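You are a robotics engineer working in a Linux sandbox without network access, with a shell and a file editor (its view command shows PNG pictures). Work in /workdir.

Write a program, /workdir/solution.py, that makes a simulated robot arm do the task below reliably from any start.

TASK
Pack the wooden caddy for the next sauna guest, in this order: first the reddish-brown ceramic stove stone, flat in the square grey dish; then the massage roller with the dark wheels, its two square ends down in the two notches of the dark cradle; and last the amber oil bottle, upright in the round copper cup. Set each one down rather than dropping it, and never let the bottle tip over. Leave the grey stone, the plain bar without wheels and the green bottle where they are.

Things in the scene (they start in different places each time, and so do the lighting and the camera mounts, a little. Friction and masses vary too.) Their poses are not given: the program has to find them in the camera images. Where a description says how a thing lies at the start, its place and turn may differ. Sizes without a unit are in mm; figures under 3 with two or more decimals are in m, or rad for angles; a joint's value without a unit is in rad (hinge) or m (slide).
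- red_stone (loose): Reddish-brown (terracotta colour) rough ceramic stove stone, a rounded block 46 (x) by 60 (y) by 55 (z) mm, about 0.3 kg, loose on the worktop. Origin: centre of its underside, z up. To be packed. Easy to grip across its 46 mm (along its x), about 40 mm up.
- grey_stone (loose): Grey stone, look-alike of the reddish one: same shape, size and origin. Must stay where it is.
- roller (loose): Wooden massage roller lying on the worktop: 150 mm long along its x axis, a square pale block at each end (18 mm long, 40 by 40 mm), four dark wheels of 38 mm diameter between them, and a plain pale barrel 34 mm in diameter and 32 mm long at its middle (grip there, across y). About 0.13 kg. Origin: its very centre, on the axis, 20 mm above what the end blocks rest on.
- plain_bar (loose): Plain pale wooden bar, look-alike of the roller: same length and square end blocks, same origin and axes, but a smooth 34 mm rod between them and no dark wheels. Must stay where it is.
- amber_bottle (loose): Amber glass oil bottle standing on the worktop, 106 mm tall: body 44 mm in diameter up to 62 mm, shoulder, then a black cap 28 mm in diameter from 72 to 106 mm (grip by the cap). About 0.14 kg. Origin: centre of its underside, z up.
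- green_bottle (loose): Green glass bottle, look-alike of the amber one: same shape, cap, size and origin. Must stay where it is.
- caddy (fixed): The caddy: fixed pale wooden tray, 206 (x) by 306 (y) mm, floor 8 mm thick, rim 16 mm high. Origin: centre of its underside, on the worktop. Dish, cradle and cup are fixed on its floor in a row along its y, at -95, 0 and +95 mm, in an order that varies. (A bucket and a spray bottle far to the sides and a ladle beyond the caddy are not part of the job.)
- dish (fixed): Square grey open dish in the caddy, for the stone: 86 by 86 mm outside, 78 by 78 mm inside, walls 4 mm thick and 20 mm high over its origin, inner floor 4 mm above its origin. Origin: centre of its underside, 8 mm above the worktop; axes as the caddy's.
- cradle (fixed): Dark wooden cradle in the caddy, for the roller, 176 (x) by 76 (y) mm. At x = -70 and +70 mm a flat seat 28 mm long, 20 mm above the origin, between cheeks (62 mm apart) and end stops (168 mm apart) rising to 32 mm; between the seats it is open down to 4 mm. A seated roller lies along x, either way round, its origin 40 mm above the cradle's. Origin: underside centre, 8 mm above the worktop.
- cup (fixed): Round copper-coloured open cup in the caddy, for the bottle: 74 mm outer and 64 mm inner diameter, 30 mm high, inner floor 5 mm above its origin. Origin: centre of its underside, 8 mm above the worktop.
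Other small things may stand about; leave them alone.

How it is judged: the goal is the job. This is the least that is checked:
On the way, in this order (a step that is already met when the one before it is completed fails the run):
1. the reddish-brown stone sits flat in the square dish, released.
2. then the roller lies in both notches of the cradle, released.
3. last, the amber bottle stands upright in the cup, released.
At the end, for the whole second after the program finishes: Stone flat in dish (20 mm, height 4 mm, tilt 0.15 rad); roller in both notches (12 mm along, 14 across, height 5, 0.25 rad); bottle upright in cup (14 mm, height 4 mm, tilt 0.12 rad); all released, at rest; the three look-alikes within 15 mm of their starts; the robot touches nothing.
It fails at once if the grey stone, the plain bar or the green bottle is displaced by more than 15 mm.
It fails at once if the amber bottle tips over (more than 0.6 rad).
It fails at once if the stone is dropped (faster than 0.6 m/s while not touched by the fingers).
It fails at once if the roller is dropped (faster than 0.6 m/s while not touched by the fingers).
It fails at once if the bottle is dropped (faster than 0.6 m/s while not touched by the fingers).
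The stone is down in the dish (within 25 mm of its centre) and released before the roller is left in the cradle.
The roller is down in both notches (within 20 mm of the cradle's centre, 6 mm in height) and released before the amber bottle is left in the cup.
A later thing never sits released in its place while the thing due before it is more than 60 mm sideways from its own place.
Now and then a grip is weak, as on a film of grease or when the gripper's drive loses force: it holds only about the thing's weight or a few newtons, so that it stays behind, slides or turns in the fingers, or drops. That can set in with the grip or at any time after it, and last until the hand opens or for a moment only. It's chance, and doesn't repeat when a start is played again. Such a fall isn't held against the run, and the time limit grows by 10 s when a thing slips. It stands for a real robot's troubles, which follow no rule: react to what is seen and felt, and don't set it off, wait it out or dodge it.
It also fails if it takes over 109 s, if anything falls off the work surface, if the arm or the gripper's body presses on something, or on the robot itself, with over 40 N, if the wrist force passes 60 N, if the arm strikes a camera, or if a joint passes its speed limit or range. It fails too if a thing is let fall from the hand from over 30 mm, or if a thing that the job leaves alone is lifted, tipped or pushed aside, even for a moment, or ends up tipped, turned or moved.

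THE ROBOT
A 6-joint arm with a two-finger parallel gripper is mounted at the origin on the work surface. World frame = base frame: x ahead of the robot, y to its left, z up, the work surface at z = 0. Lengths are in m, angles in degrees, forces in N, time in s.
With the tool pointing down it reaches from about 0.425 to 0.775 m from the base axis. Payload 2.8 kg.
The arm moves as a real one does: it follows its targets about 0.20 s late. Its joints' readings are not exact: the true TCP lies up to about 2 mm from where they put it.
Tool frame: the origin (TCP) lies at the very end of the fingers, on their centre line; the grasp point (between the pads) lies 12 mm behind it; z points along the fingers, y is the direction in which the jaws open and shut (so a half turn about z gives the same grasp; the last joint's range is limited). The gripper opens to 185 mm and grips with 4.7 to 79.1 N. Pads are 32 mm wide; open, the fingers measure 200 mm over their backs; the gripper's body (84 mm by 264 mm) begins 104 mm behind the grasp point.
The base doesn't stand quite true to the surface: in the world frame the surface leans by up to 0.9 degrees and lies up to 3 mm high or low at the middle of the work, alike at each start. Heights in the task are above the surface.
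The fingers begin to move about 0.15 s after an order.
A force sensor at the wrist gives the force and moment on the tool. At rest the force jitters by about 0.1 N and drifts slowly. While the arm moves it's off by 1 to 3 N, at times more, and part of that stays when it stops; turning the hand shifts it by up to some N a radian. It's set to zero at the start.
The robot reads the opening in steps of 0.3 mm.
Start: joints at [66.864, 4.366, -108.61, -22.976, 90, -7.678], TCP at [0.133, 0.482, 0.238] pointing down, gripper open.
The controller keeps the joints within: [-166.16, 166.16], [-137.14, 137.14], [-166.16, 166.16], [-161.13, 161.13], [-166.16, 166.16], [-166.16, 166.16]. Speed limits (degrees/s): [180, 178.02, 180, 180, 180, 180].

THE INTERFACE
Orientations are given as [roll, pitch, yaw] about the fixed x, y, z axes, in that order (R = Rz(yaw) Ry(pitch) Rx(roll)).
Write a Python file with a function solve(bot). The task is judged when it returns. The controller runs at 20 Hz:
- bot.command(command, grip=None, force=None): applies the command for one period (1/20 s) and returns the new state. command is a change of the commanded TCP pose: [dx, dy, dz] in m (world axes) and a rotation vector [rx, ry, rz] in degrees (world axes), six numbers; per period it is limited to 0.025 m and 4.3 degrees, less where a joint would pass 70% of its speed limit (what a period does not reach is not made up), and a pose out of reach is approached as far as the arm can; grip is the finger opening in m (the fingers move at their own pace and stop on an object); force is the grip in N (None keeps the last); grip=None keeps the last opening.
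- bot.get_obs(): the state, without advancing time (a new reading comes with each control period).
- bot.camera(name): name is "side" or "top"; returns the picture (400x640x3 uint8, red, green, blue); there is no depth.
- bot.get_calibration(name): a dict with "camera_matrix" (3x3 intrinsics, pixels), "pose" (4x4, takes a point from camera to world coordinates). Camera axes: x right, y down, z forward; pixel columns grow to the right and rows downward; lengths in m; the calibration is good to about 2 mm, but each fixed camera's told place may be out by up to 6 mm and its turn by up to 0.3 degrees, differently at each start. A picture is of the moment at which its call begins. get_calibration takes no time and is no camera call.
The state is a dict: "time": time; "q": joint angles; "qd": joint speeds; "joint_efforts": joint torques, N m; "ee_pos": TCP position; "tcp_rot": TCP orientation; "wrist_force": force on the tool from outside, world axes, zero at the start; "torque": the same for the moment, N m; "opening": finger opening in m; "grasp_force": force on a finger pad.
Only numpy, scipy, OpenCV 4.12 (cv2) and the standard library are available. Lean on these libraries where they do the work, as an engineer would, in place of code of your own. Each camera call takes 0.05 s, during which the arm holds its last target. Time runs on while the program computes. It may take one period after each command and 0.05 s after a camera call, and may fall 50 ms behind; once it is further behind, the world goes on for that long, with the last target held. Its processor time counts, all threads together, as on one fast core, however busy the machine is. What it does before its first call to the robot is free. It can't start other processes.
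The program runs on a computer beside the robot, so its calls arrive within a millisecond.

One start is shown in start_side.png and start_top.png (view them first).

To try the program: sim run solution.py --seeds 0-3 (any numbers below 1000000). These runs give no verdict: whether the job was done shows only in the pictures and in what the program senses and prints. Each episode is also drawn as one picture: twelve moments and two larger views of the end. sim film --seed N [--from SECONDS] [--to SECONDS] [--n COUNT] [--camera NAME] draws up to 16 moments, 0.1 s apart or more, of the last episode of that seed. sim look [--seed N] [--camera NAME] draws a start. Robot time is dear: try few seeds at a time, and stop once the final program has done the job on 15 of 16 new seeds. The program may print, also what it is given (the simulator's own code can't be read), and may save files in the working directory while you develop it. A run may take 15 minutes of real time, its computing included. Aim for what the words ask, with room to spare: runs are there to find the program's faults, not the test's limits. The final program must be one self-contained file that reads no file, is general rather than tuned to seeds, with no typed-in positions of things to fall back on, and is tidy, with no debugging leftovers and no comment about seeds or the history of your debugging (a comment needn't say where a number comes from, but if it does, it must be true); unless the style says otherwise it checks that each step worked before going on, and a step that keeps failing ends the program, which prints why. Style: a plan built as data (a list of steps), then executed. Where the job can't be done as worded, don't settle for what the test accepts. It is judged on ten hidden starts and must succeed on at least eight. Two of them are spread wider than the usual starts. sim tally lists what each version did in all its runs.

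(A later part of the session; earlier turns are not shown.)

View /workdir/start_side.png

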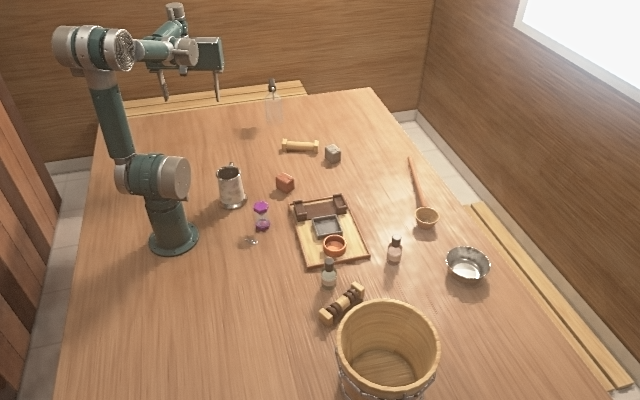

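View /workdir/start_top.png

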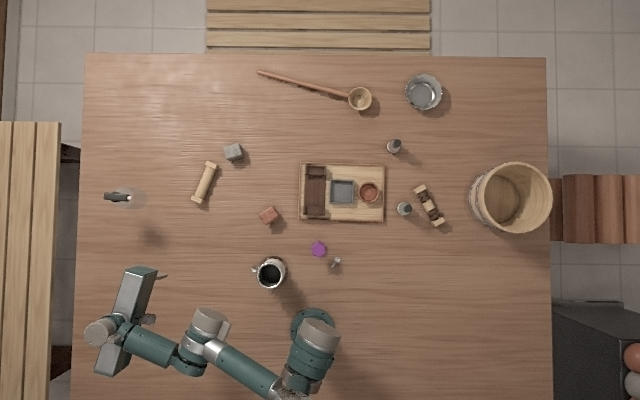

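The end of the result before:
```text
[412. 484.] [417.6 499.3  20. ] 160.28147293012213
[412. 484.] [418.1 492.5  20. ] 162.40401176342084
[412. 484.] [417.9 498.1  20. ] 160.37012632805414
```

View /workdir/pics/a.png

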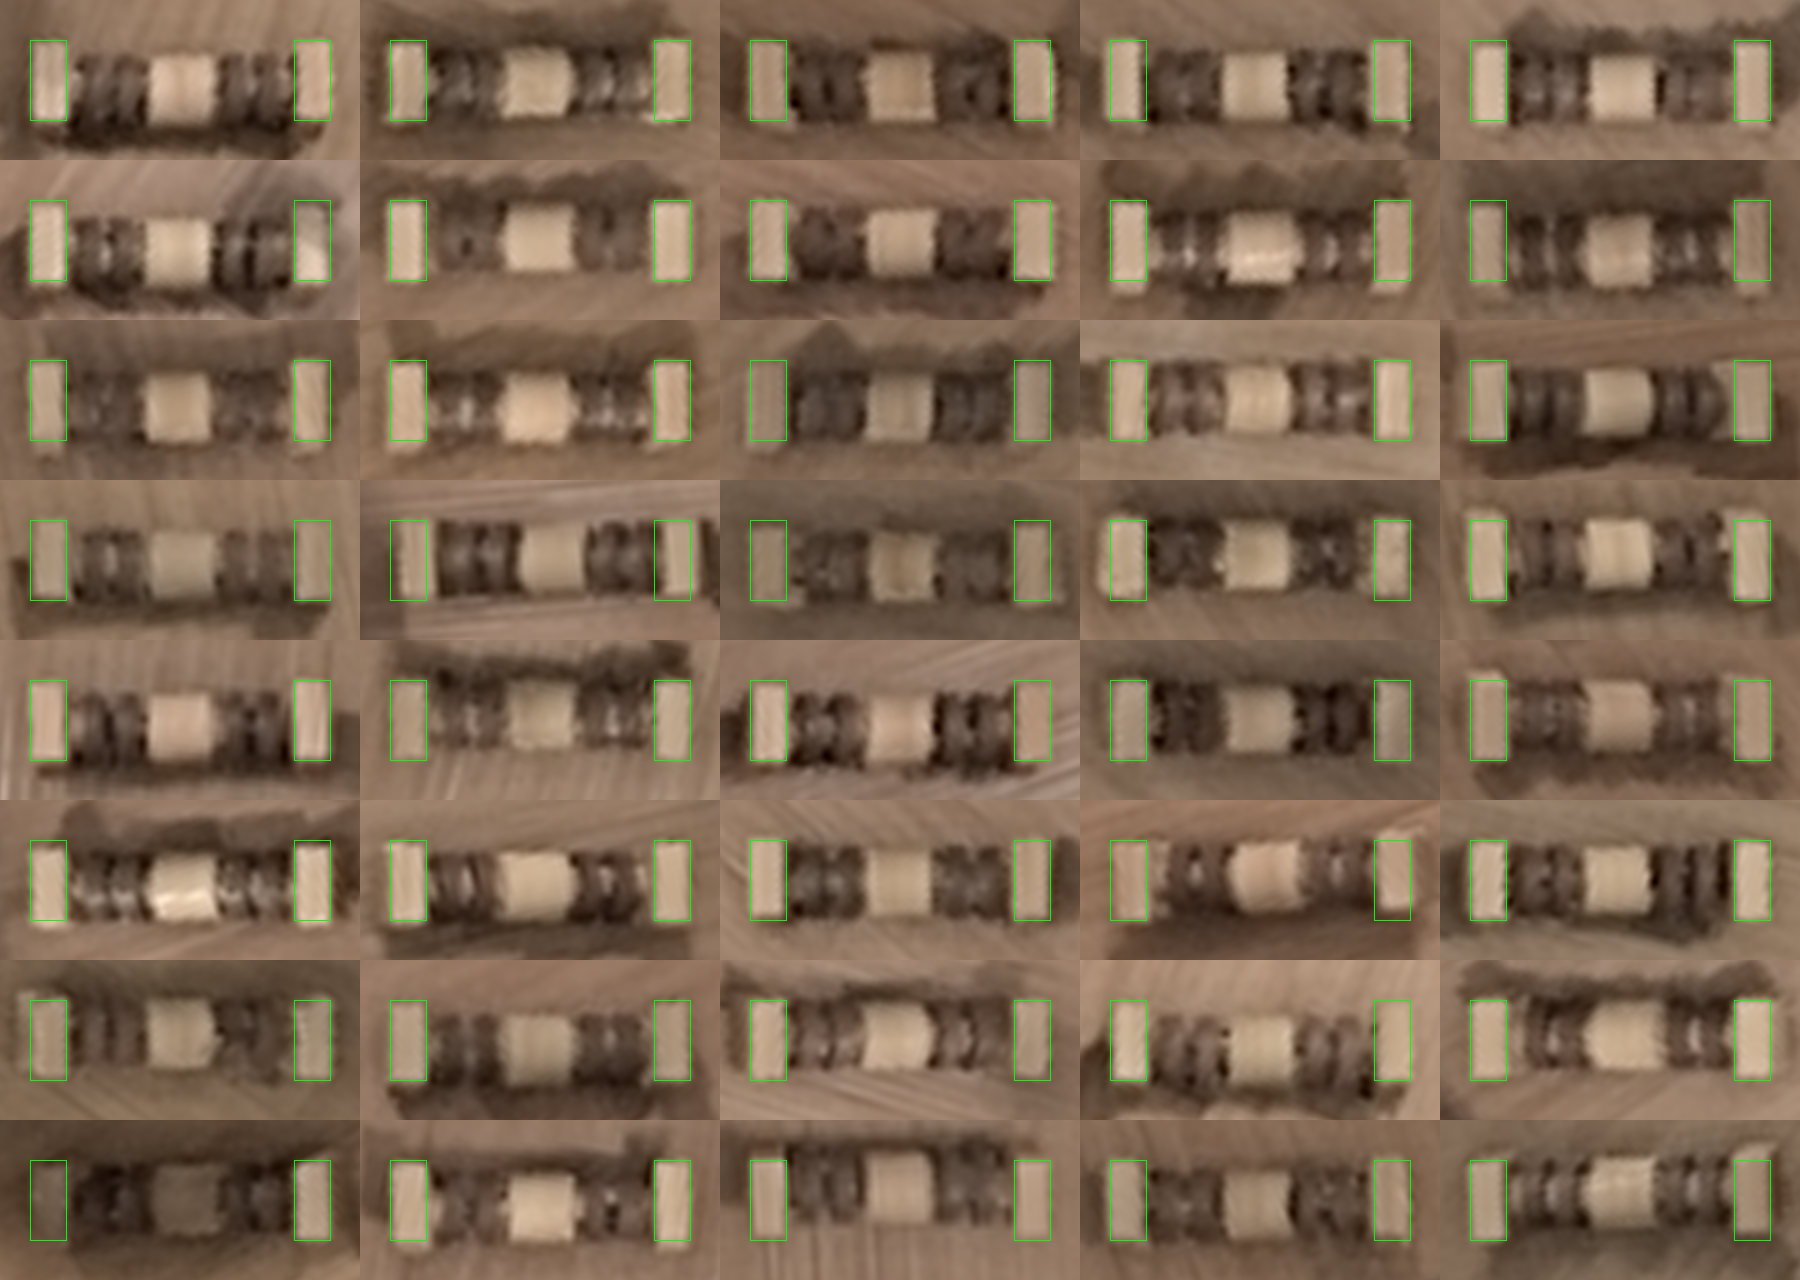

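```bash
cd /workdir; (cat dev.py; echo "THINGS=['amber bottle'];DIST=(.1,.3)"; cat faulttail.py) > fault.py; sim run fault.py --seeds 11-12 | grep -v -e 'hand px' ; (cat dev.py; cat <<'E'
_st={}
def FAULT(s,g,f):
    if STEP[0][0]=='carry':
        n=_st[STEP[0]]=_st.get(STEP[0],0)+1
        if n==7: return PK[0].arm.state['opening']+.001,f
        if n==10: return 0.0,f
    return g,f
E
) > fault2.py;  sim run fault2.py --seeds 13 | grep -v -e 'hand px'
```

```bash
cd /workdir; cat p1_vision.py p2_scene.py; awk 'length>120' solution.py
```

```text
seed 11: ran (96.27 s, 6.92 s of it while the program computed)
  peaks (forces smoothed over 0.04 s; joint_speed as a share of its limit): {'wrist_N': 9.52, 'joint_speed': 0.38}
  printed:
      8.2 survey   pk  3.4 
     12.8 reach    pk  5.1 [410.6 166.6  24.  -31.4   0. ] [46. 74.]
    red stone: the grip is weak
     15.5 grip     pk  3.5 w 45.9 F 20.0 [-1.3  2.1  0.3]
     19.4 carry    pk  5.2 z 88 yaw -95 w 45.9 F 20.0
     22.4 set_down pk 11.1 early 0.3 Fz 7.2
          seen red stone [ 1.7  8.5  4.7 13.4 -3.  -0.1] merit 1.16
     27.8 check    pk  4.1 
     32.7 reach    pk  3.1 [573.7 286.1   8.  113.1  -0. ] [34. 62.]
     33.8 grip     pk  1.0 w 33.7 F 18.0 [0.8 0.4 0.4]
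     37.9 carry    pk  2.9 z 86 yaw -5 w 33.7 F 18.0
     40.9 set_down pk 10.3 early 0.0 Fz 7.9
          seen roller [ 1.7 -2.4  4.5  4.  -0.3 -0.6] merit 1.02
     45.8 check    pk  3.1 
     51.4 reach    pk  3.7 [ 311.  -337.3   76.   -60.    -0. ] [28. 56.]
     52.5 grip     pk  3.0 w 27.8 F 15.0 [-1.   2.7 -0.2]
       INJECT amber bottle 0.139 55.375
     56.2 carry    pk  6.6 z 179 yaw -65 w 0.3 F 0.0
    amber bottle: carry failed: it slipped out of the fingers
          seen amber bottle [ -98.8 -247.7  -13.     0.     0.     5.4] merit 0.59
     65.0 reach    pk  3.7 [ 348.4 -343.4   76.   -30.    -0. ] [28. 56.]
     66.2 grip     pk  2.7 w 15.9 F 0.0 [-1.4  2.   0.4]
    amber bottle: grip failed: the fingers closed to 16 mm, not 28 mm
          seen amber bottle [ -99.  -245.5  -13.     0.     0.     5.4] merit 0.59
     76.9 reach    pk  3.5 [ 348.4 -341.2   76.   -30.    -0. ] [28. 56.]
     78.1 grip     pk  2.6 w 15.9 F 0.0 [-1.5  1.9  0.3]
    amber bottle: grip failed: the fingers closed to 16 mm, not 28 mm
          seen amber bottle [ -98.8 -247.3  -13.     0.     0.     5.4] merit 0.59
     88.7 reach    pk  4.0 [ 348.5 -343.    76.   -30.    -0. ] [28. 56.]
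     89.9 grip     pk  2.6 w 15.9 F 0.0 [-1.4  2.   0.4]
    amber bottle: grip failed: the fingers closed to 16 mm, not 28 mm
          seen amber bottle [ -98.5 -247.8  -13.     0.     0.     5.4] merit 0.60
    Stopped: the amber bottle is not packed after 4 tries
    log 508829838
seed 12: ran (72.55 s, 7.05 s of it while the program computed)
  peaks (forces smoothed over 0.04 s; joint_speed as a share of its limit): {'wrist_N': 10.19, 'joint_speed': 0.3}
  printed:
      9.2 survey   pk  4.0 
     12.9 reach    pk  2.8 [ 581.5 -196.2   24.   -31.3    0. ] [46. 74.]
     14.0 grip     pk  2.0 w 45.9 F 19.9 [0.8 1.3 0.4]
     18.1 carry    pk  4.3 z 88 yaw -4 w 45.9 F 19.9
     21.3 set_down pk 10.6 early -0.7 Fz 9.4
          seen red stone [-1.1  2.7  2.3 -0.8 -4.6 89. ] merit 1.02
     25.5 check    pk  3.1 
     31.4 reach    pk  2.7 [501.9 323.6   8.  -46.9  -0. ] [34. 62.]
    roller: the grip is weak
     34.1 grip     pk  2.0 w 33.7 F 18.0 [1.1 1.1 0.8]
     38.7 carry    pk  3.2 z 72 yaw -4 w 33.7 F 18.0
     41.2 set_down pk  9.0 early -0.1 Fz 7.8
          seen roller [  -2.1   -1.4    3.1    1.4   -0.5 -179.9] merit 0.96
     46.1 check    pk  3.0 
     49.8 reach    pk  3.1 [331.3 294.3  76.   30.    0. ] [28. 56.]
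     50.9 grip     pk  1.5 w 27.8 F 15.0 [-0.1  0.8 -0.8]
       INJECT amber bottle 0.262 50.9167
     52.1 carry    pk  4.4 z 117 yaw 26 w 0.3 F 0.0
    amber bottle: carry failed: it slipped out of the fingers
          seen amber bottle [-129.   219.4  -13.     0.     0.     3.8] merit 0.87
     58.1 reach    pk  2.8 [331.7 295.1  76.   30.   -0. ] [28. 56.]
     59.2 grip     pk  1.6 w 27.8 F 15.0 [-0.1  1.  -0.4]
     62.9 carry    pk  3.4 z 170 yaw 26 w 27.8 F 15.0
     67.2 set_down pk  7.7 early -1.0 Fz 6.8
          seen amber bottle [ 1.2 -1.3  9.1  0.3 -1.1 -0. ] merit 1.13
     71.2 check    pk  3.5 
    Done: stone, roller and bottle were each seen in their place.
    log 229735514
seed 11 drawn, picture: /workdir/pics/film_59_11.png
seed 12 drawn, picture: /workdir/pics/film_59_12.png
2 run
seed 13: ran (74.38 s, 6.78 s of it while the program computed)
  peaks (forces smoothed over 0.04 s; joint_speed as a share of its limit): {'wrist_N': 19.23, 'joint_speed': 0.29}
  printed:
      8.3 survey   pk  4.7 
     13.5 reach    pk  3.7 [533.9 358.2  24.   86.   -0. ] [46. 74.]
     14.6 grip     pk  1.2 w 46.2 F 19.7 [ 0.4 -0.1  0.4]
     18.1 carry    pk  4.5 z 76 yaw 87 w 45.9 F 19.9
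     20.2 set_down pk 18.2 early 18.6 Fz 7.5
          seen red stone [   3.7    0.7    0.5   -2.6    1.9 -179.1] merit 1.10
     24.8 check    pk  2.7 
     29.4 reach    pk  2.9 [435.4 344.    8.   79.7  -0. ] [34. 62.]
     30.5 grip     pk  0.6 w 33.7 F 18.0 [ 0.2 -0.3 -0.4]
     31.6 carry    pk  2.5 z 40 yaw -3 w 0.3 F 0.0
    roller: carry failed: it slipped out of the fingers
          seen roller [-141.9  329.3  -28.     0.     0.    82. ] merit 0.84
     39.5 reach    pk  2.5 [435.6 341.7   8.   79.3  -0. ] [34. 62.]
     40.7 grip     pk  0.5 w 33.7 F 18.0 [ 0.2 -0.2  0.1]
     45.3 carry    pk  3.3 z 136 yaw -3 w 33.7 F 18.0
     50.3 set_down pk  6.7 early -0.9 Fz 4.9
          seen roller [ 1.3 -0.9  0.4  2.7  1.1 -0.3] merit 0.97
     55.4 check    pk  3.8 
     59.6 reach    pk  3.1 [496.2 256.2  76.   30.   -0. ] [28. 56.]
     60.7 grip     pk  1.9 w 27.8 F 15.0 [ 0.8  1.3 -0.1]
     64.9 carry    pk  3.3 z 168 yaw 27 w 27.5 F 15.0
     68.5 set_down pk 19.8 early 20.0 Fz 6.0
          seen amber bottle [-2.4 -6.2  7.   1.1 -2.5 -0. ] merit 1.09
     73.1 check    pk  3.4 
    Done: stone, roller and bottle were each seen in their place.
    log 260745832
seed 13 drawn, picture: /workdir/pics/film_60_13.png
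1 run
```

```text
"""Pack the sauna caddy: stove stone into the dish, roller into the cradle, oil bottle into the cup.

Things are found by template search in the top picture and located by fitting simple solid
models to both pictures. The cameras' told poses are first corrected against the robot's own
hand. PLAN, at the end of the file, lists the steps; each is checked by touch and by sight.

Poses are 4x4 matrices in the worktop frame (z = 0 on the surface); metres, degrees, newtons.
"""
from collections import namedtuple
from functools import partial
from itertools import permutations, product

import cv2
import numpy as np
from scipy import ndimage
from scipy.optimize import least_squares
from scipy.spatial.transform import Rotation

MM = 0.001


class StepFailed(Exception):
    """A step did not work, but may be tried again."""


class GiveUp(Exception):
    """Going on would be useless or unsafe."""


# ---------------------------------------------------------------- geometry

def frame(x=0.0, y=0.0, z=0.0, roll=0.0, pitch=0.0, yaw=0.0):
    pose = np.eye(4)
    pose[:3, :3] = Rotation.from_euler("xyz", [roll, pitch, yaw], degrees=True).as_matrix()
    pose[:3, 3] = x, y, z
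    return pose


def apply(pose, points):
    return np.asarray(points) @ pose[:3, :3].T + pose[:3, 3]


def yaw_of(pose):
    return np.degrees(np.arctan2(pose[1, 0], pose[0, 0]))


def wrap(angle, period=360.0):
    return (angle + period / 2) % period - period / 2


def gap_between(a, b):
    """Horizontal distance between two poses."""
    return np.linalg.norm(a[:2, 3] - b[:2, 3])


# The worktop's lean under this robot, the same at each start; measured by touching it.
WORKTOP = frame(z=-3.6 * MM, roll=-0.48, pitch=-0.67)

# ---------------------------------------------------------------- solid models (sizes in mm)

# A convex solid. Its faces are vertex loops; higher layers are painted over lower ones.
Part = namedtuple("Part", "material vertices faces layer")
BOX_FACES = [[0, 1, 3, 2], [4, 6, 7, 5], [0, 4, 5, 1], [2, 3, 7, 6], [0, 2, 6, 4], [1, 5, 7, 3]]


def box(material, xs, ys, zs, layer=0):
    return Part(material, np.array(list(product(xs, ys, zs))) * MM, BOX_FACES, layer)


def cylinder(material, radius, ends, layer=0, along_x=False, sides=20):
    angles = np.arange(sides) * 2 * np.pi / sides
    vertices = np.array([[radius * np.cos(a), radius * np.sin(a), e] for e in ends for a in angles])
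    if along_x:
        vertices = np.roll(vertices, 1, axis=1)
    caps = [list(range(sides))[::-1], list(range(sides, 2 * sides))]
    return Part(material, vertices * MM, caps, layer)


def moved(parts, pose, layer=0):
    return [p._replace(vertices=apply(pose, p.vertices), layer=p.layer + layer) for p in parts]


def span(half):
    return -half, half


def stone_model(material):
    return [box(material, span(22), span(29), (0, 54))]


def bar_model(material):
    return [box("pale", (-75, -57), span(20), span(20)), box("pale", (57, 75), span(20), span(20)),
            cylinder(material, 18, (-57, -16), along_x=True),
            cylinder(material, 18, (16, 57), along_x=True),
            cylinder("pale", 17, span(16), along_x=True)]


def bottle_model(material):
    return [cylinder("glass", 21.5, (0, 64)), cylinder("label", 22.5, (14, 45), 1),
            cylinder(material, 20.5, (45, 46), 2), cylinder("cap", 14, (72, 106), 3)]


MODELS = {
    "red stone": stone_model("red"), "grey stone": stone_model("grey"),
    "roller": bar_model("dark"), "plain bar": bar_model("pale"),
    "amber bottle": bottle_model("amber"), "green bottle": bottle_model("green"),
    "tray": [box("rim", span(103), span(153), (0, 16), -3),
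             box("pale", span(97), span(147), (15, 16), -2)],
    "dish": [box("grey", span(43), span(43), (0, 20)), box("grey", span(39), span(39), (19, 20), 1)],
    "cradle": [box("dark", span(88), span(38), (0, 4), -1),
               box("dark", (-88, -56), span(38), (4, 32)), box("dark", (56, 88), span(38), (4, 32))],
    "cup": [cylinder("copper", 37, (0, 30)), cylinder("copper", 32, (29, 30), 1)],
    "bucket": [cylinder("pale", 115, (0, 210))],
}
HOLDERS = ("dish", "cradle", "cup")
SLOTS = [frame(y=y * MM, z=8 * MM) for y in (-95, 0, 95)]

# The hand, in the tool frame: its housing as it looks, and the arm that hides part of it.
HOUSING = [box("hand", span(24), span(131), (-232, -128))]
WRIST = [box("hand", (-120, 40), span(48), (-350, -128))]

# Typical colours relative to the worktop: brightness, warmth, redness (see log_colour).
PALETTE = {
    "red": (0.0, 0.15, 0.16), "grey": (0.05, -0.16, -0.02), "pale": (0.28, -0.06, -0.04),
    "dark": (-0.47, 0.03, 0.05), "copper": (-0.14, 0.18, 0.15), "rim": (-0.16, 0.02, 0.0),
    "cap": (-0.45, -0.15, -0.03), "amber": (-0.05, -0.08, 0.01), "green": (-0.05, -0.19, -0.09),
    "label": (0.0, -0.12, -0.02), "glass": (-0.2, -0.06, -0.02),
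}


def caddy_model(order):
    return MODELS["tray"] + [p for name, slot in zip(order, SLOTS) for p in moved(MODELS[name], slot)]


def corners(parts):
    return np.vstack([p.vertices for p in parts])


# ---------------------------------------------------------------- pictures

FACES_PER_PART = 7
SHADOW = 255


def paint(parts, outlines, depths, shape):
    """Label picture: 0 for background, SHADOW, and a number for each face of each part."""
    labels = np.zeros(shape, np.uint8)
    for i in sorted(range(len(parts)), key=lambda k: (parts[k].layer, -depths[k])):
        points = np.round(outlines[i] * 16).astype(np.int32)
        first = SHADOW if parts[i].material == "shadow" else 1 + FACES_PER_PART * i
        cv2.fillConvexPoly(labels, cv2.convexHull(points), first, shift=4)
        for j, face in enumerate(parts[i].faces, 1):
            if cv2.contourArea(points[face], oriented=True) < 0:
                cv2.fillConvexPoly(labels, points[face], first + j, shift=4)
    return labels


def log_colour(rgb):
    """Brightness, warmth (red over green) and redness; the last is blind to shadow and glare."""
    r, g, b = np.moveaxis(np.log(np.maximum(rgb, 8)), -1, 0)
    return np.float32(np.stack([(r + g + b) / 3, r - g, (r - g) - (g - b)], -1))


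class Grid:
    """The part of the worktop that is searched, as a raster with rows along x."""
    STEP = 4 * MM
    CORNER = np.array([0.16, -0.80])
    SHAPE = (190, 400)
    XY = np.moveaxis(np.indices(SHAPE), 0, -1) * STEP + CORNER

    @classmethod
    def pixels(cls, points):
        return ((points[:, :2] - cls.CORNER) / cls.STEP)[:, ::-1]

    @classmethod
    def footprint(cls, parts):
        mask = np.zeros(cls.SHAPE, np.uint8)
        outline = np.round(cls.pixels(corners(parts)) * 16).astype(np.int32)
        cv2.fillConvexPoly(mask, cv2.convexHull(outline), 1, shift=4)
        return mask > 0


RADIUS = np.linalg.norm(Grid.XY, axis=-1)
WORK_AREA = (RADIUS > 0.3) & (RADIUS < 0.82) & (Grid.XY[..., 0] > 0.22) & (abs(Grid.XY[..., 1]) < 0.6)
WITHIN_REACH = WORK_AREA & (RADIUS > 0.38)


def project(points, intrinsics, camera_pose):
    rays = (points - camera_pose[:3, 3]) @ camera_pose[:3, :3] @ intrinsics.T
    return rays[..., :2] / rays[..., 2:]


# What is known to lie behind the things sought, in a View's two kinds of channels; 0 is bare wood.
Backdrop = namedtuple("Backdrop", "colour linear")


class View:
    """One picture, with the camera's intrinsics and pose."""

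    def __init__(self, rgb, intrinsics, pose):
        self.rgb, self.intrinsics, self.pose = rgb, intrinsics, pose
        wood = np.median(self.from_above(rgb, 0.0)[WORK_AREA][::7], axis=0)
        self.colour = log_colour(rgb) - log_colour(wood)
        # Like channels for fitting, but linear, so that they mix at an edge as the pixels do.
        red_green, green_blue = np.array([1, -1, 0]), np.array([0, 1, -1])
        redness = red_green - green_blue * (wood @ red_green) / (wood @ green_blue)
        mixing = np.stack([[0.3, 0.59, 0.11], red_green + green_blue, redness], 1) / wood.mean()
        self.linear = np.float32((rgb - wood) @ mixing * [25, 50, 200])
        self.backdrop = Backdrop(np.zeros_like(self.colour), np.zeros_like(self.linear))

    def project(self, points):
        return project(points, self.intrinsics, self.pose)

    def silhouette(self, parts, margin):
        """Mask of the pixels within `margin` pixels of the model's outline."""
        outline = cv2.convexHull(np.int32(np.round(self.project(corners(parts)))))
        mask = cv2.fillConvexPoly(np.zeros(self.rgb.shape[:2], np.uint8), outline, 1)
        return cv2.dilate(mask, np.ones((2 * margin + 1,) * 2)) > 0

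    def as_backdrop(self, erased=()):
        keep = np.ones(self.rgb.shape[:2], bool)
        for parts in erased:
            keep &= ~self.silhouette(parts, 2)
        return Backdrop(self.colour * keep[..., None], self.linear * keep[..., None])

    def from_above(self, picture, height):
        """The picture resampled onto the Grid, true to scale at the given height."""
        pixels = self.project(np.dstack([Grid.XY, np.full(Grid.SHAPE, height)]))
        return cv2.remap(picture, pixels.astype(np.float32), None, cv2.INTER_LINEAR,
                         borderMode=cv2.BORDER_REPLICATE)


# For brightness, warmth and redness: the cameras' blur in pixels, and how firmly a face is held
# to the colour of its material and a shadow to that of the background.
CHANNELS = ((0.45, 0.3, 0.01), (1.1, 10, 0.01), (1.1, 30, 1000))


class Patch:
    """The pixels of a view in and around a model, to be compared with renderings of it."""

    def __init__(self, view, parts, border=3):
        outline = view.project(corners(parts))
        limit = np.array(view.rgb.shape[1::-1])
        self.low = np.clip(np.floor(outline.min(0)).astype(int) - border, 0, limit - 2)
        high = np.clip(np.ceil(outline.max(0)).astype(int) + border + 1, self.low + 2, limit)
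        self.window = np.s_[self.low[1]:high[1], self.low[0]:high[0]]
        self.view, self.shape = view, tuple(high - self.low)[::-1]
        self.fine = 6 if np.prod(self.shape) < 2500 else 3
        rows, columns = np.indices(np.multiply(self.shape, self.fine)) // self.fine
        self.pixel_number = (rows * self.shape[1] + columns).ravel()
        self.used = self.around(parts, border)
        self.seen, self.behind = view.linear[self.window], view.backdrop.linear[self.window]
        u, v = np.meshgrid(*[np.linspace(-1, 1, n) for n in self.shape[::-1]])
        self.shading = np.dstack([u, v, u * u, u * v, v * v])

    def around(self, parts, border):
        return ndimage.distance_transform_edt(self.coverage(parts)[1][..., 0] > 0.5) <= border

    def ignore(self, parts, margin):
        self.used &= ~self.view.silhouette(parts, margin)[self.window]

    def coverage(self, parts):
        """The labels that show (background first) and the share of each in each pixel."""
        outlines = [(self.view.project(p.vertices) - self.low + 0.5) * self.fine - 0.5 for p in parts]
        depths = [np.linalg.norm(p.vertices.mean(0) - self.view.pose[:3, 3]) for p in parts]
        labels = paint(parts, outlines, depths, np.multiply(self.shape, self.fine)).ravel()
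        shown = np.bincount(labels) > 0
        shown[0] = True
        count = shown.sum()
        cells = self.pixel_number * count + (np.cumsum(shown) - 1)[labels]
        share = np.bincount(cells, minlength=np.prod(self.shape) * count) / self.fine ** 2
        return np.flatnonzero(shown), share.reshape(*self.shape, count)

    def misfit(self, parts):
        """What is left of the pixels when the model is given the colours that suit it best.

        Each material has a free colour, from which its faces may differ somewhat. The background
        is the backdrop plus a smooth shading."""
        labels, sharp = self.coverage(parts)
        names = np.array([parts[(k - 1) // FACES_PER_PART].material if 0 < k < SHADOW else "" for k in labels])
        by_material = names[:, None] == np.unique(names)
        left = []
        for channel, (blur, face_damping, shadow_damping) in enumerate(CHANNELS):
            faces = cv2.GaussianBlur(sharp, (5, 5), blur).reshape(sharp.shape)[self.used]
            materials = faces @ by_material
            background = materials[:, :1]
            terms = np.hstack([faces, materials, background * self.shading[self.used]])
            damping = np.full(terms.shape[1], 1e-3)
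            damping[:len(labels)] = np.where(labels == SHADOW, shadow_damping, face_damping)
            seen = self.seen[self.used, channel] - background[:, 0] * self.behind[self.used, channel]
            left.append(seen - terms @ np.linalg.solve(terms.T @ terms + np.diag(damping), terms.T @ seen))
        return np.concatenate(left)


def shifted(pose, axes, amounts):
    """The pose moved along its own axes ("x", "y", "z", mm) or turned about them (degrees)."""
    return pose @ frame(**{a: v * MM if len(a) == 1 else v for a, v in zip(axes, amounts)})


def minimise(residuals, start, rounds):
    """Robust least squares for parameters of the scale of a millimetre or a degree."""
    def jacobian(x):
        return np.stack([residuals(x + d) - residuals(x - d) for d in 0.8 * np.eye(len(x))], 1) / 1.6
    return start + least_squares(lambda d: residuals(start + d), np.zeros(len(start)), lambda d: jacobian(start + d),
                                 loss="soft_l1", f_scale=3.0, x_scale=4.0, xtol=0.02, ftol=1e-3, max_nfev=rounds).x


def refine(parts, pose, patches, axes=("x", "y", "yaw")):
    """The pose near the given one at which the model best explains the patches."""
    def residuals(amounts):
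        placed = moved(parts, shifted(pose, axes, amounts))
        return np.concatenate([p.misfit(placed) for p in patches])
    return shifted(pose, axes, minimise(residuals, np.zeros(len(axes)), 7))


def with_shadow(parts, slope):
    """The parts and the shadow that they cast, `slope` (x, y) times their height away."""
    floor = corners(parts)[:, 2].min()
    cast = [p.vertices + np.outer(p.vertices[:, 2] - floor, np.r_[slope, -1]) for p in parts]
    return parts + [Part("shadow", vertices, [], -9) for vertices in cast]


def fit(parts, starts, views, axes, neighbours):
    """The best pose of a small thing, refined from each of the starting poses.

    Its shadow is fitted along with it, or it would be taken for part of the thing."""
    patches = [Patch(view, [p for pose in starts for p in moved(parts, pose)], border=5) for view in views]
    for patch, neighbour in product(patches, neighbours):
        patch.ignore(neighbour, 1)

    def residuals(pose, x):
        placed = with_shadow(moved(parts, shifted(pose, axes, x[2:])), x[:2] / 20)
        return np.concatenate([p.misfit(placed) for p in patches] + [0.1 * x])

    def cost(pose, x):
        return np.sum(np.hypot(3, residuals(pose, x)))

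    lights = [np.r_[14 * np.cos(a), 14 * np.sin(a), np.zeros(len(axes))] for a in np.radians(range(0, 360, 45))]
    results = [(pose, minimise(partial(residuals, pose), min(lights, key=partial(cost, pose)), 10))
               for pose in starts]
    pose, x = min(results, key=lambda result: cost(*result))
    return shifted(pose, axes, x[2:])


# How a model is recognised: the height at which it shows from above, the weights of the colour
# channels, the pixels of surrounding worktop that count, and the turns worth trying.
Look = namedtuple("Look", "height weights border yaws")
Match = namedtuple("Match", "score pose")


def correlation(picture, pattern, mask):
    """Normalised correlation of a masked pattern at each pixel; faint look-alikes score low."""
    pattern = np.float32((pattern - pattern[mask].mean(0)) * mask[..., None])
    mask, channels, energy = np.float32(mask), cv2.split(picture), np.sum(pattern ** 2)
    match = sum(cv2.filter2D(c, -1, p) for c, p in zip(channels, cv2.split(pattern)))
    spread = cv2.filter2D(sum(c * c for c in channels), -1, mask)
    spread -= sum(cv2.filter2D(c, -1, mask) ** 2 for c in channels) / mask.sum()
    return match / np.sqrt((spread + 0.2 * energy) * energy + 1e-12)


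def label_colours(parts):
    return np.vstack([[0, 0, 0], np.repeat([PALETTE[p.material] for p in parts], FACES_PER_PART, axis=0)])


def likeness(parts, look, pose, view):
    """How much the picture looks like the model, within two pixels of the pose (1 at best)."""
    parts = moved(parts, pose)
    patch = Patch(view, parts, border=5)
    labels, share = patch.coverage(parts)
    mask = patch.around(parts, look.border)
    if not mask.any():
        return 0.0
    behind, weights = view.backdrop.colour[patch.window], np.float32(look.weights)
    pattern = share @ label_colours(parts)[labels] - (1 - share[..., :1]) * behind
    pattern = cv2.GaussianBlur(pattern * weights, (3, 3), 0.6)
    scores = correlation((view.colour[patch.window] - behind) * weights, pattern, mask)
    return ndimage.maximum_filter(scores, 5)[patch.shape[0] // 2, patch.shape[1] // 2]


def template(parts, look, yaw):
    """The model's colours from straight above at Grid scale, and the mask of what counts."""
    parts = moved(parts, frame(yaw=yaw))
    half = np.ceil(abs(corners(parts)[:, :2]).max(0) / Grid.STEP).astype(int) + look.border
    outlines = [((p.vertices[:, :2] / Grid.STEP + half + 0.5) * 3 - 0.5)[:, ::-1] for p in parts]
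    labels = paint(parts, outlines, [-p.vertices[:, 2].max() for p in parts], (2 * half + 1) * 3)
    picture = (label_colours(parts) * look.weights)[labels]
    return (cv2.resize(picture, None, fx=1 / 3, fy=1 / 3, interpolation=cv2.INTER_AREA),
            ndimage.distance_transform_edt(labels[1::3, 1::3] == 0) <= look.border)


def search(parts, look, view, area, count, z=0.0):
    """The poses in the area at which the top picture looks most like the model, best first."""
    if not area.any():
        return []
    window = ndimage.find_objects(ndimage.maximum_filter(area, 71).astype(int))[0]
    plan = view.from_above(view.colour - view.backdrop.colour, look.height)[window] * np.float32(look.weights)
    scores = np.array([correlation(plan, *template(parts, look, yaw)) for yaw in look.yaws])
    best = np.where(area[window], scores.max(0), -1)
    peaks = np.argwhere((best == ndimage.maximum_filter(best, 13)) & (best > 0))
    peaks = sorted(map(tuple, peaks), key=lambda p: -best[p])[:count]
    return [Match(best[p], frame(*Grid.XY[window][p], z, yaw=look.yaws[np.argmax(scores[:, p[0], p[1]])]))
            for p in peaks]


# ---------------------------------------------------------------- the scene

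LOOKS = {
    "red stone": Look(0.05, (0.03, 0.2, 1), 3, range(0, 180, 15)),
    "grey stone": Look(0.05, (0.15, 1, 0), 3, range(0, 180, 15)),
    "roller": Look(0.035, (0.25, 0.2, 0.6), 2, range(0, 180, 10)),
    "plain bar": Look(0.035, (0.25, 0.7, 0.7), 2, range(0, 180, 10)),
    "amber bottle": Look(0.085, (0.3, 1, 0), 3, [0]),
    "cradle": Look(0.02, (0.15, 0.3, 1), 3, range(-90, 90, 10)),
}
# The stone is nearly square, so it is tried both ways round; the roller's wheels merge with its
# shadow, so it is approached from both sides.
FIT_STARTS = {
    "red stone": [frame(), frame(yaw=90)],
    "roller": [frame(y=-6 * MM), frame(y=6 * MM)],
    "amber bottle": [frame()],
}


def resting_height(name):
    """Height of a thing's origin over what it rests on."""
    return -corners(MODELS[name])[:, 2].min()


def flat_axes(name):
    return ("x", "y") if "bottle" in name else ("x", "y", "yaw")


def candidates(name, top, area, count):
    return [m.pose for m in search(MODELS[name], LOOKS[name], top, area, count, resting_height(name))]


def stripe_contrast(pose, top):
    """The weakest of the four pale-to-dark steps along a roller; about zero for anything else."""
    def brightness(xs):
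        points = apply(pose, np.array(list(product(xs, (-6, 0, 6), [18]))) * MM)
        return np.median(ndimage.map_coordinates(top.colour[..., 0], top.project(points).T[::-1], order=1))

    pale = [brightness(xs) for xs in ((-70, -66, -62), (-8, 0, 8), (62, 66, 70))]
    dark = [brightness(side * np.arange(24, 50, 5)) for side in (-1, 1)]
    return min(min(pale[:2]) - dark[0], min(pale[1:]) - dark[1])


def merit(name, pose, top, side):
    """The evidence for a thing being at a pose. The bucket may hide a bar from the side camera."""
    score = likeness(MODELS[name], LOOKS[name], pose, top)
    if name == "roller":
        return score + stripe_contrast(pose, top)
    return score + likeness(MODELS[name], LOOKS[name], pose, side) * (0.2 if name == "plain bar" else 1)


def fit_caddy(order, pose, view):
    parts = caddy_model(order)
    return refine(parts, pose, [Patch(view, moved(parts, pose))])


def find_caddy(top):
    """The caddy's pose and the order of its holders; the dark cradle gives the first clue."""
    found = []
    for cradle in candidates("cradle", top, WORK_AREA, 1):
        near = np.linalg.norm(Grid.XY - cradle[:2, 3], axis=-1) < 0.13
        look = Look(0.02, (0.2, 1, 1), 3, yaw_of(cradle) + np.array([-4, 4]))
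        found += [(match, order) for order in permutations(HOLDERS)
                  for match in search(caddy_model(order), look, top, near, 1)]
    match, order = max(found, key=lambda f: f[0].score, default=(Match(0, None), None))
    if match.score < 0.5:
        raise GiveUp("the caddy is not to be seen")
    return fit_caddy(order, fit_caddy(order, match.pose, top), top), order


def find_bucket(top):
    """The bucket's pose, from the circle of edges that its rim makes; None if there is none."""
    rim_height, rim_radius = 0.206, 0.107
    brightness = top.from_above(top.colour[..., 0].copy(), rim_height)
    slope = cv2.Sobel(brightness, -1, 0, 1) + 1j * cv2.Sobel(brightness, -1, 1, 0)
    edges = slope ** 2 / (abs(slope) ** 2 + 0.1)
    offsets = np.arange(-32, 33) * Grid.STEP
    offsets = offsets[:, None] + 1j * offsets
    ring = (abs(abs(offsets) - rim_radius) < 9 * MM) * np.exp(2j * np.angle(offsets))
    score = (cv2.filter2D(edges.real, -1, ring.real) + cv2.filter2D(edges.imag, -1, ring.imag)) / abs(ring).sum()
    peak = np.unravel_index(np.argmax(score * (RADIUS > 0.4)), Grid.SHAPE)
    return frame(*Grid.XY[peak]) if score[peak] > 0.55 else None


def correct_camera(view, sightings):
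    """The camera pose that puts points seen at given pixels where they are known to be."""
    told = view.pose
    axes, spread = ("x", "y", "z", "roll", "pitch", "yaw"), np.array([3.5] * 3 + [0.17] * 3)
    points, pixels = map(np.array, zip(*sightings))

    def residuals(x):
        seen = project(points, view.intrinsics, shifted(told, axes, x * spread))
        return np.r_[(seen - pixels).ravel() / 0.25, x]
    return shifted(told, axes, least_squares(residuals, np.zeros(6)).x * spread)


def sight_hand(view, hand):
    """The pixel at which the middle of the hand's housing shows, with the point itself."""
    pose = hand
    for border in (6, 4):
        patch = Patch(view, moved(HOUSING, pose), border)
        patch.ignore(moved(WRIST, pose), 2)
        pose = refine(HOUSING, pose, [patch])
    if gap_between(pose, hand) > 25 * MM:
        raise GiveUp("the top camera does not show the hand where it should be")
    middle = [0, 0, corners(HOUSING)[:, 2].min()]
    return apply(hand, middle), view.project(apply(pose, middle))


class Scene:
    """Where everything is, as last seen."""

    def __init__(self, top, side):
        """Survey the worktop. The side view's pose is corrected on the way, against the caddy."""
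        caddy, order = find_caddy(top)
        self.poses = {"tray": caddy, **{name: caddy @ slot for name, slot in zip(order, SLOTS)}}
        for _ in range(2):
            seen_at = fit_caddy(order, caddy, side)
            marks = np.array([[0, -0.1, 0.02], [0, 0.1, 0.02]])
            side.pose = correct_camera(side, zip(apply(caddy, marks), side.project(apply(seen_at, marks))))
        bucket = find_bucket(top)
        if bucket is not None:
            self.poses["bucket"] = bucket
        self.find_bottles(top, side)
        for name in ("red stone", "grey stone", "roller", "plain bar"):
            self.poses[name] = self.find(name, top, side)
        for name in FIT_STARTS:
            self.poses[name] = self.fit_upright(name, self.poses[name], [top, side])
        self.clutter = self.find_clutter(top, side)

    def placed(self, name):
        return moved(MODELS[name], self.poses[name])

    def neighbours(self, name):
        """The models of everything else that stands on the worktop, the caddy apart."""
        return [self.placed(other) for other in self.poses if other not in (name, "tray", *HOLDERS)]

    def find(self, name, top, side):
        """The pose of a thing standing on a part of the worktop not yet accounted for."""
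        taken = np.any([Grid.footprint(self.placed(other)) for other in self.poses], axis=0)
        area = (WITHIN_REACH if name in ("red stone", "roller") else WORK_AREA) & ~ndimage.maximum_filter(taken, 7)
        found = [Match(merit(name, pose, top, side), pose) for pose in candidates(name, top, area, 5)]
        best = max(found, key=lambda m: m.score, default=Match(0, None))
        if best.score < 0.4:
            raise GiveUp(f"the {name} is not to be seen")
        return best.pose

    def fit_upright(self, name, pose, views):
        starts = [pose @ change for change in FIT_STARTS[name]]
        return fit(MODELS[name], starts, views, flat_axes(name), self.neighbours(name))

    def find_bottles(self, top, side):
        """Find both bottles by their shape; the amber one is the one with the warmer glass."""
        def warmth(pose):
            glass = apply(pose, [[0.011 * np.cos(a), 0.011 * np.sin(a), 0.046] for a in range(12)])
            return np.mean([ndimage.map_coordinates(v.colour[..., 1], v.project(glass).T[::-1], order=1)
                            for v in (top, side)])

        names = ("green bottle", "amber bottle")
        for name in names:
            self.poses[name] = self.find("amber bottle", top, side)
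        self.poses.update(zip(names, sorted((self.poses[name] for name in names), key=warmth)))

    def find_clutter(self, top, side):
        """Heights of other things: the space that both cameras see as something other than wood."""
        odd_top, odd_side = [(v.colour[..., 1] < -0.11) | (abs(v.colour[..., 2]) > 0.15) for v in (top, side)]
        odd_top &= top.colour[..., 0] < 0.15
        for name in self.poses:
            odd_top &= ~top.silhouette(self.placed(name), 5)
        odd_top = ndimage.binary_opening(odd_top, np.ones((2, 2)))
        heights = np.zeros(Grid.SHAPE)
        for z in np.arange(0.01, 0.21, 0.01):
            solid = top.from_above(np.float32(odd_top), z) * side.from_above(np.float32(odd_side), z) > 0.5
            heights[solid] = z + 0.01
        return ndimage.maximum_filter(heights, 3)

    def relocate(self, name, top, side, hand, seat):
        """Look for a thing that has been handled: where it was left, in its seat, and elsewhere."""
        parts = MODELS[name]

        def evidence(pose):
            return likeness(parts, LOOKS[name], pose, top) + 0.5 * likeness(parts, LOOKS[name], pose, side)

        guesses = [self.poses[name], seat]
        if max(map(evidence, guesses)) < 0.85:
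            guesses += self.other_places(name, top, hand)
        pose = self.fit_upright(name, max(guesses, key=evidence), [top, side])
        if self.in_caddy(pose, margin=abs(corners(parts)[:, :2]).max()):
            pose = fit(parts, [pose], [top, side], flat_axes(name) + ("z", "roll", "pitch"), self.neighbours(name))
        if evidence(pose) < 0.5:
            raise GiveUp(f"the {name} is not to be seen the right way up")
        self.poses[name] = pose
        return pose

    def other_places(self, name, top, hand):
        """Poses at which a lost thing may lie, from where the top picture has changed."""
        look = LOOKS[name]
        change = np.linalg.norm(top.linear - top.backdrop.linear, axis=-1)
        change[top.silhouette(moved(HOUSING + WRIST, hand), 3)] = 0
        for other in self.neighbours(name):
            change[top.silhouette(other, 0)] = 0
        area = WITHIN_REACH & (ndimage.maximum_filter(top.from_above(change, look.height), 5) > 8)
        spots = candidates(name, top, area, 4)
        if name == "roller":  # its stripes repeat, and cross those of the cradle
            spots = [spot @ frame(x=shift) for spot in spots for shift in (0, -66 * MM, 66 * MM)]
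            spots += [spot @ frame(yaw=yaw) for spot in spots[::3] for yaw in range(15, 180, 15)]
            spots = sorted((spot for spot in spots if stripe_contrast(spot, top) > 0.1),
                           key=lambda spot: -likeness(MODELS[name], look, spot, top))[:4]
        return [frame(z=z) @ spot for spot in spots for z in ((12 * MM, 28 * MM) if self.in_caddy(spot) else (0,))]

    def in_caddy(self, pose, margin=0.0):
        x, y, _ = apply(np.linalg.inv(self.poses["tray"]), pose[:3, 3])
        return abs(x) < 103 * MM + margin and abs(y) < 153 * MM + margin

    def height_map(self, without=None):
        heights = self.clutter.copy()
        for name in self.poses.keys() - {without}:
            for part in self.placed(name):
                where = Grid.footprint([part])
                heights[where] = np.maximum(heights[where], part.vertices[:, 2].max())
        return heights
```

View /workdir/pics/film_59_11.png

```bash
cd /workdir; python3 - <<'E'
import pickle,numpy as np,itertools
np.set_printoptions(precision=1,suppress=True,linewidth=250)
for tag,th in(('508829838','red stone'),('229735514','roller')):
  L=pickle.load(open('data/r_%s.pkl'%tag,'rb'))['log']
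  l=[o for s,o in L if s==('grip',th)]
  for f in (lambda o:o['opening']*1e3,lambda o:o['grasp_force']): print('  ',np.array([f(o) for o in l]))
E
```

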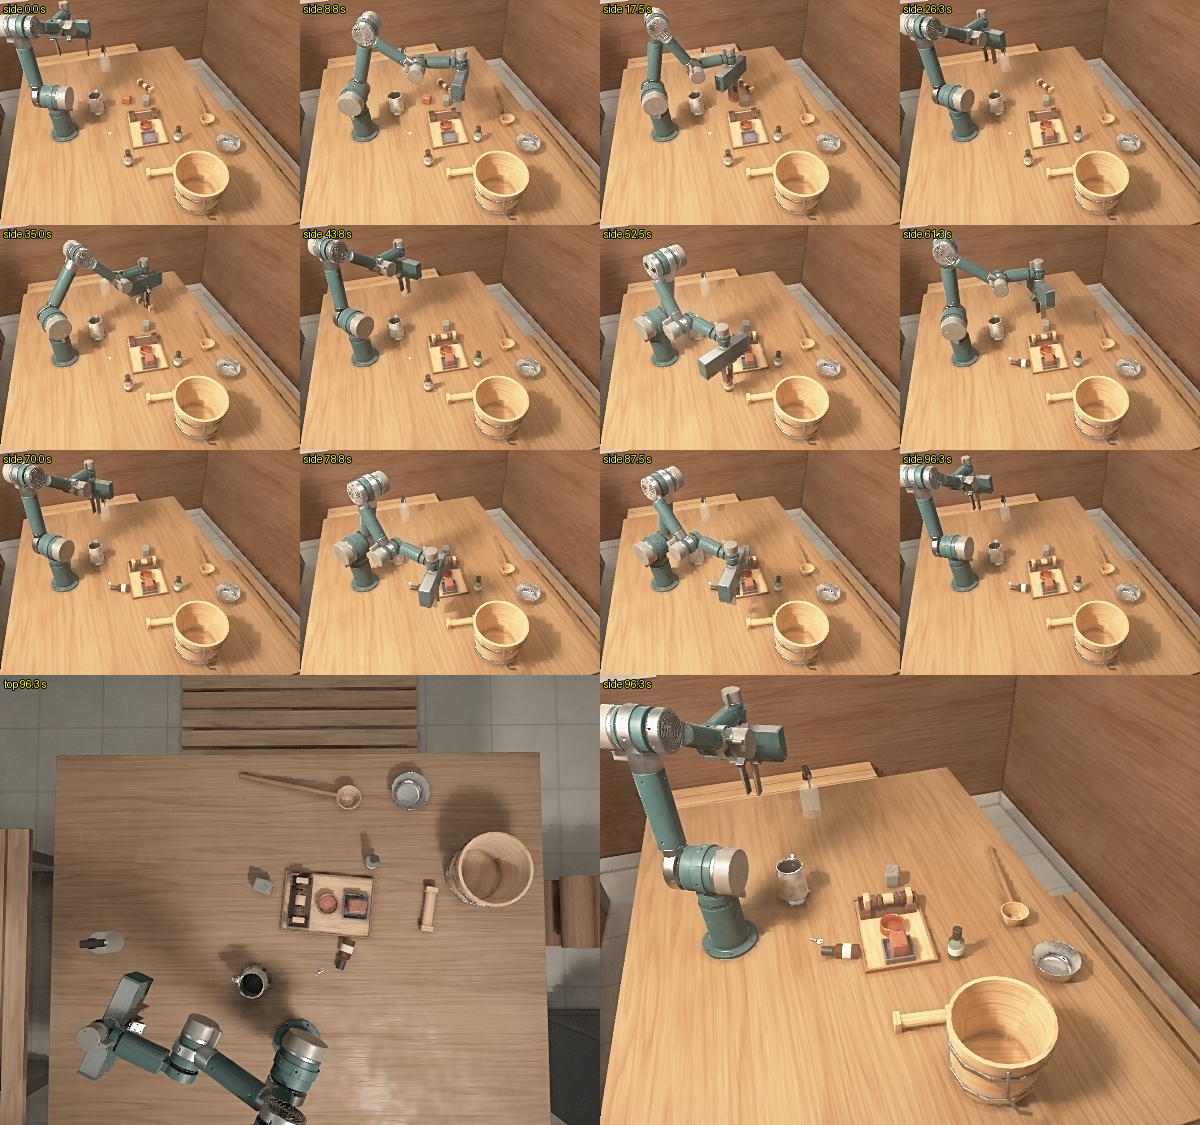

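```text
   [73.9 73.9 73.9 72.1 69.6 66.8 63.6 60.8 57.7 54.6 51.8 48.7 46.2 46.2 46.2 46.2 45.9 45.9 45.9 45.9 45.9 45.9 45.9 45.9 45.9 47.7 49.9 52.7 55.5 58.3 59.3 59.6 59.9 59.9 59.9 59.9 59.9 59.9 59.9 58.  55.8 53.4 50.5 47.7 45.9 45.9 45.9 45.9 45.9
 45.9 45.9 45.9 45.9 45.9]
   [ 0.   0.   0.   0.   0.   0.   0.   0.   0.   0.   0.   0.2 19.8 19.8 19.8 19.8 12.   7.6  7.2  7.1  7.1  7.1  7.1  7.1  7.1  0.   0.   0.   0.   0.   0.   0.   0.   0.   0.   0.   0.   0.   0.   0.   0.   0.   0.   0.  20.  20.  20.  20.  20.
 20.  20.  20.  20.  20. ]
   [62.1 62.1 62.1 60.2 58.  55.2 52.7 49.9 47.1 44.3 41.5 38.7 35.9 33.7 33.7 33.7 33.7 33.7 33.7 33.7 33.7 33.7 33.7 33.7 33.7 33.7 35.6 37.8 40.6 43.4 46.2 47.1 47.4 47.7 47.7 47.7 47.7 47.7 47.7 47.7 46.2 43.7 41.2 38.4 35.6 33.7 33.7 33.7 33.7
 33.7 33.7 33.7 33.7 33.7 33.7]
   [ 0.   0.   0.   0.   0.   0.   0.   0.   0.   0.   0.   0.   0.  18.  18.  18.  14.4  9.1  8.6  8.6  8.6  8.6  8.6  8.6  8.6  8.6  0.   0.   0.   0.   0.   0.   0.   0.   0.   0.   0.   0.   0.   0.   0.   0.   0.   0.   0.  18.  18.  18.  18.
 18.  18.  18.  18.  18.  18. ]
```

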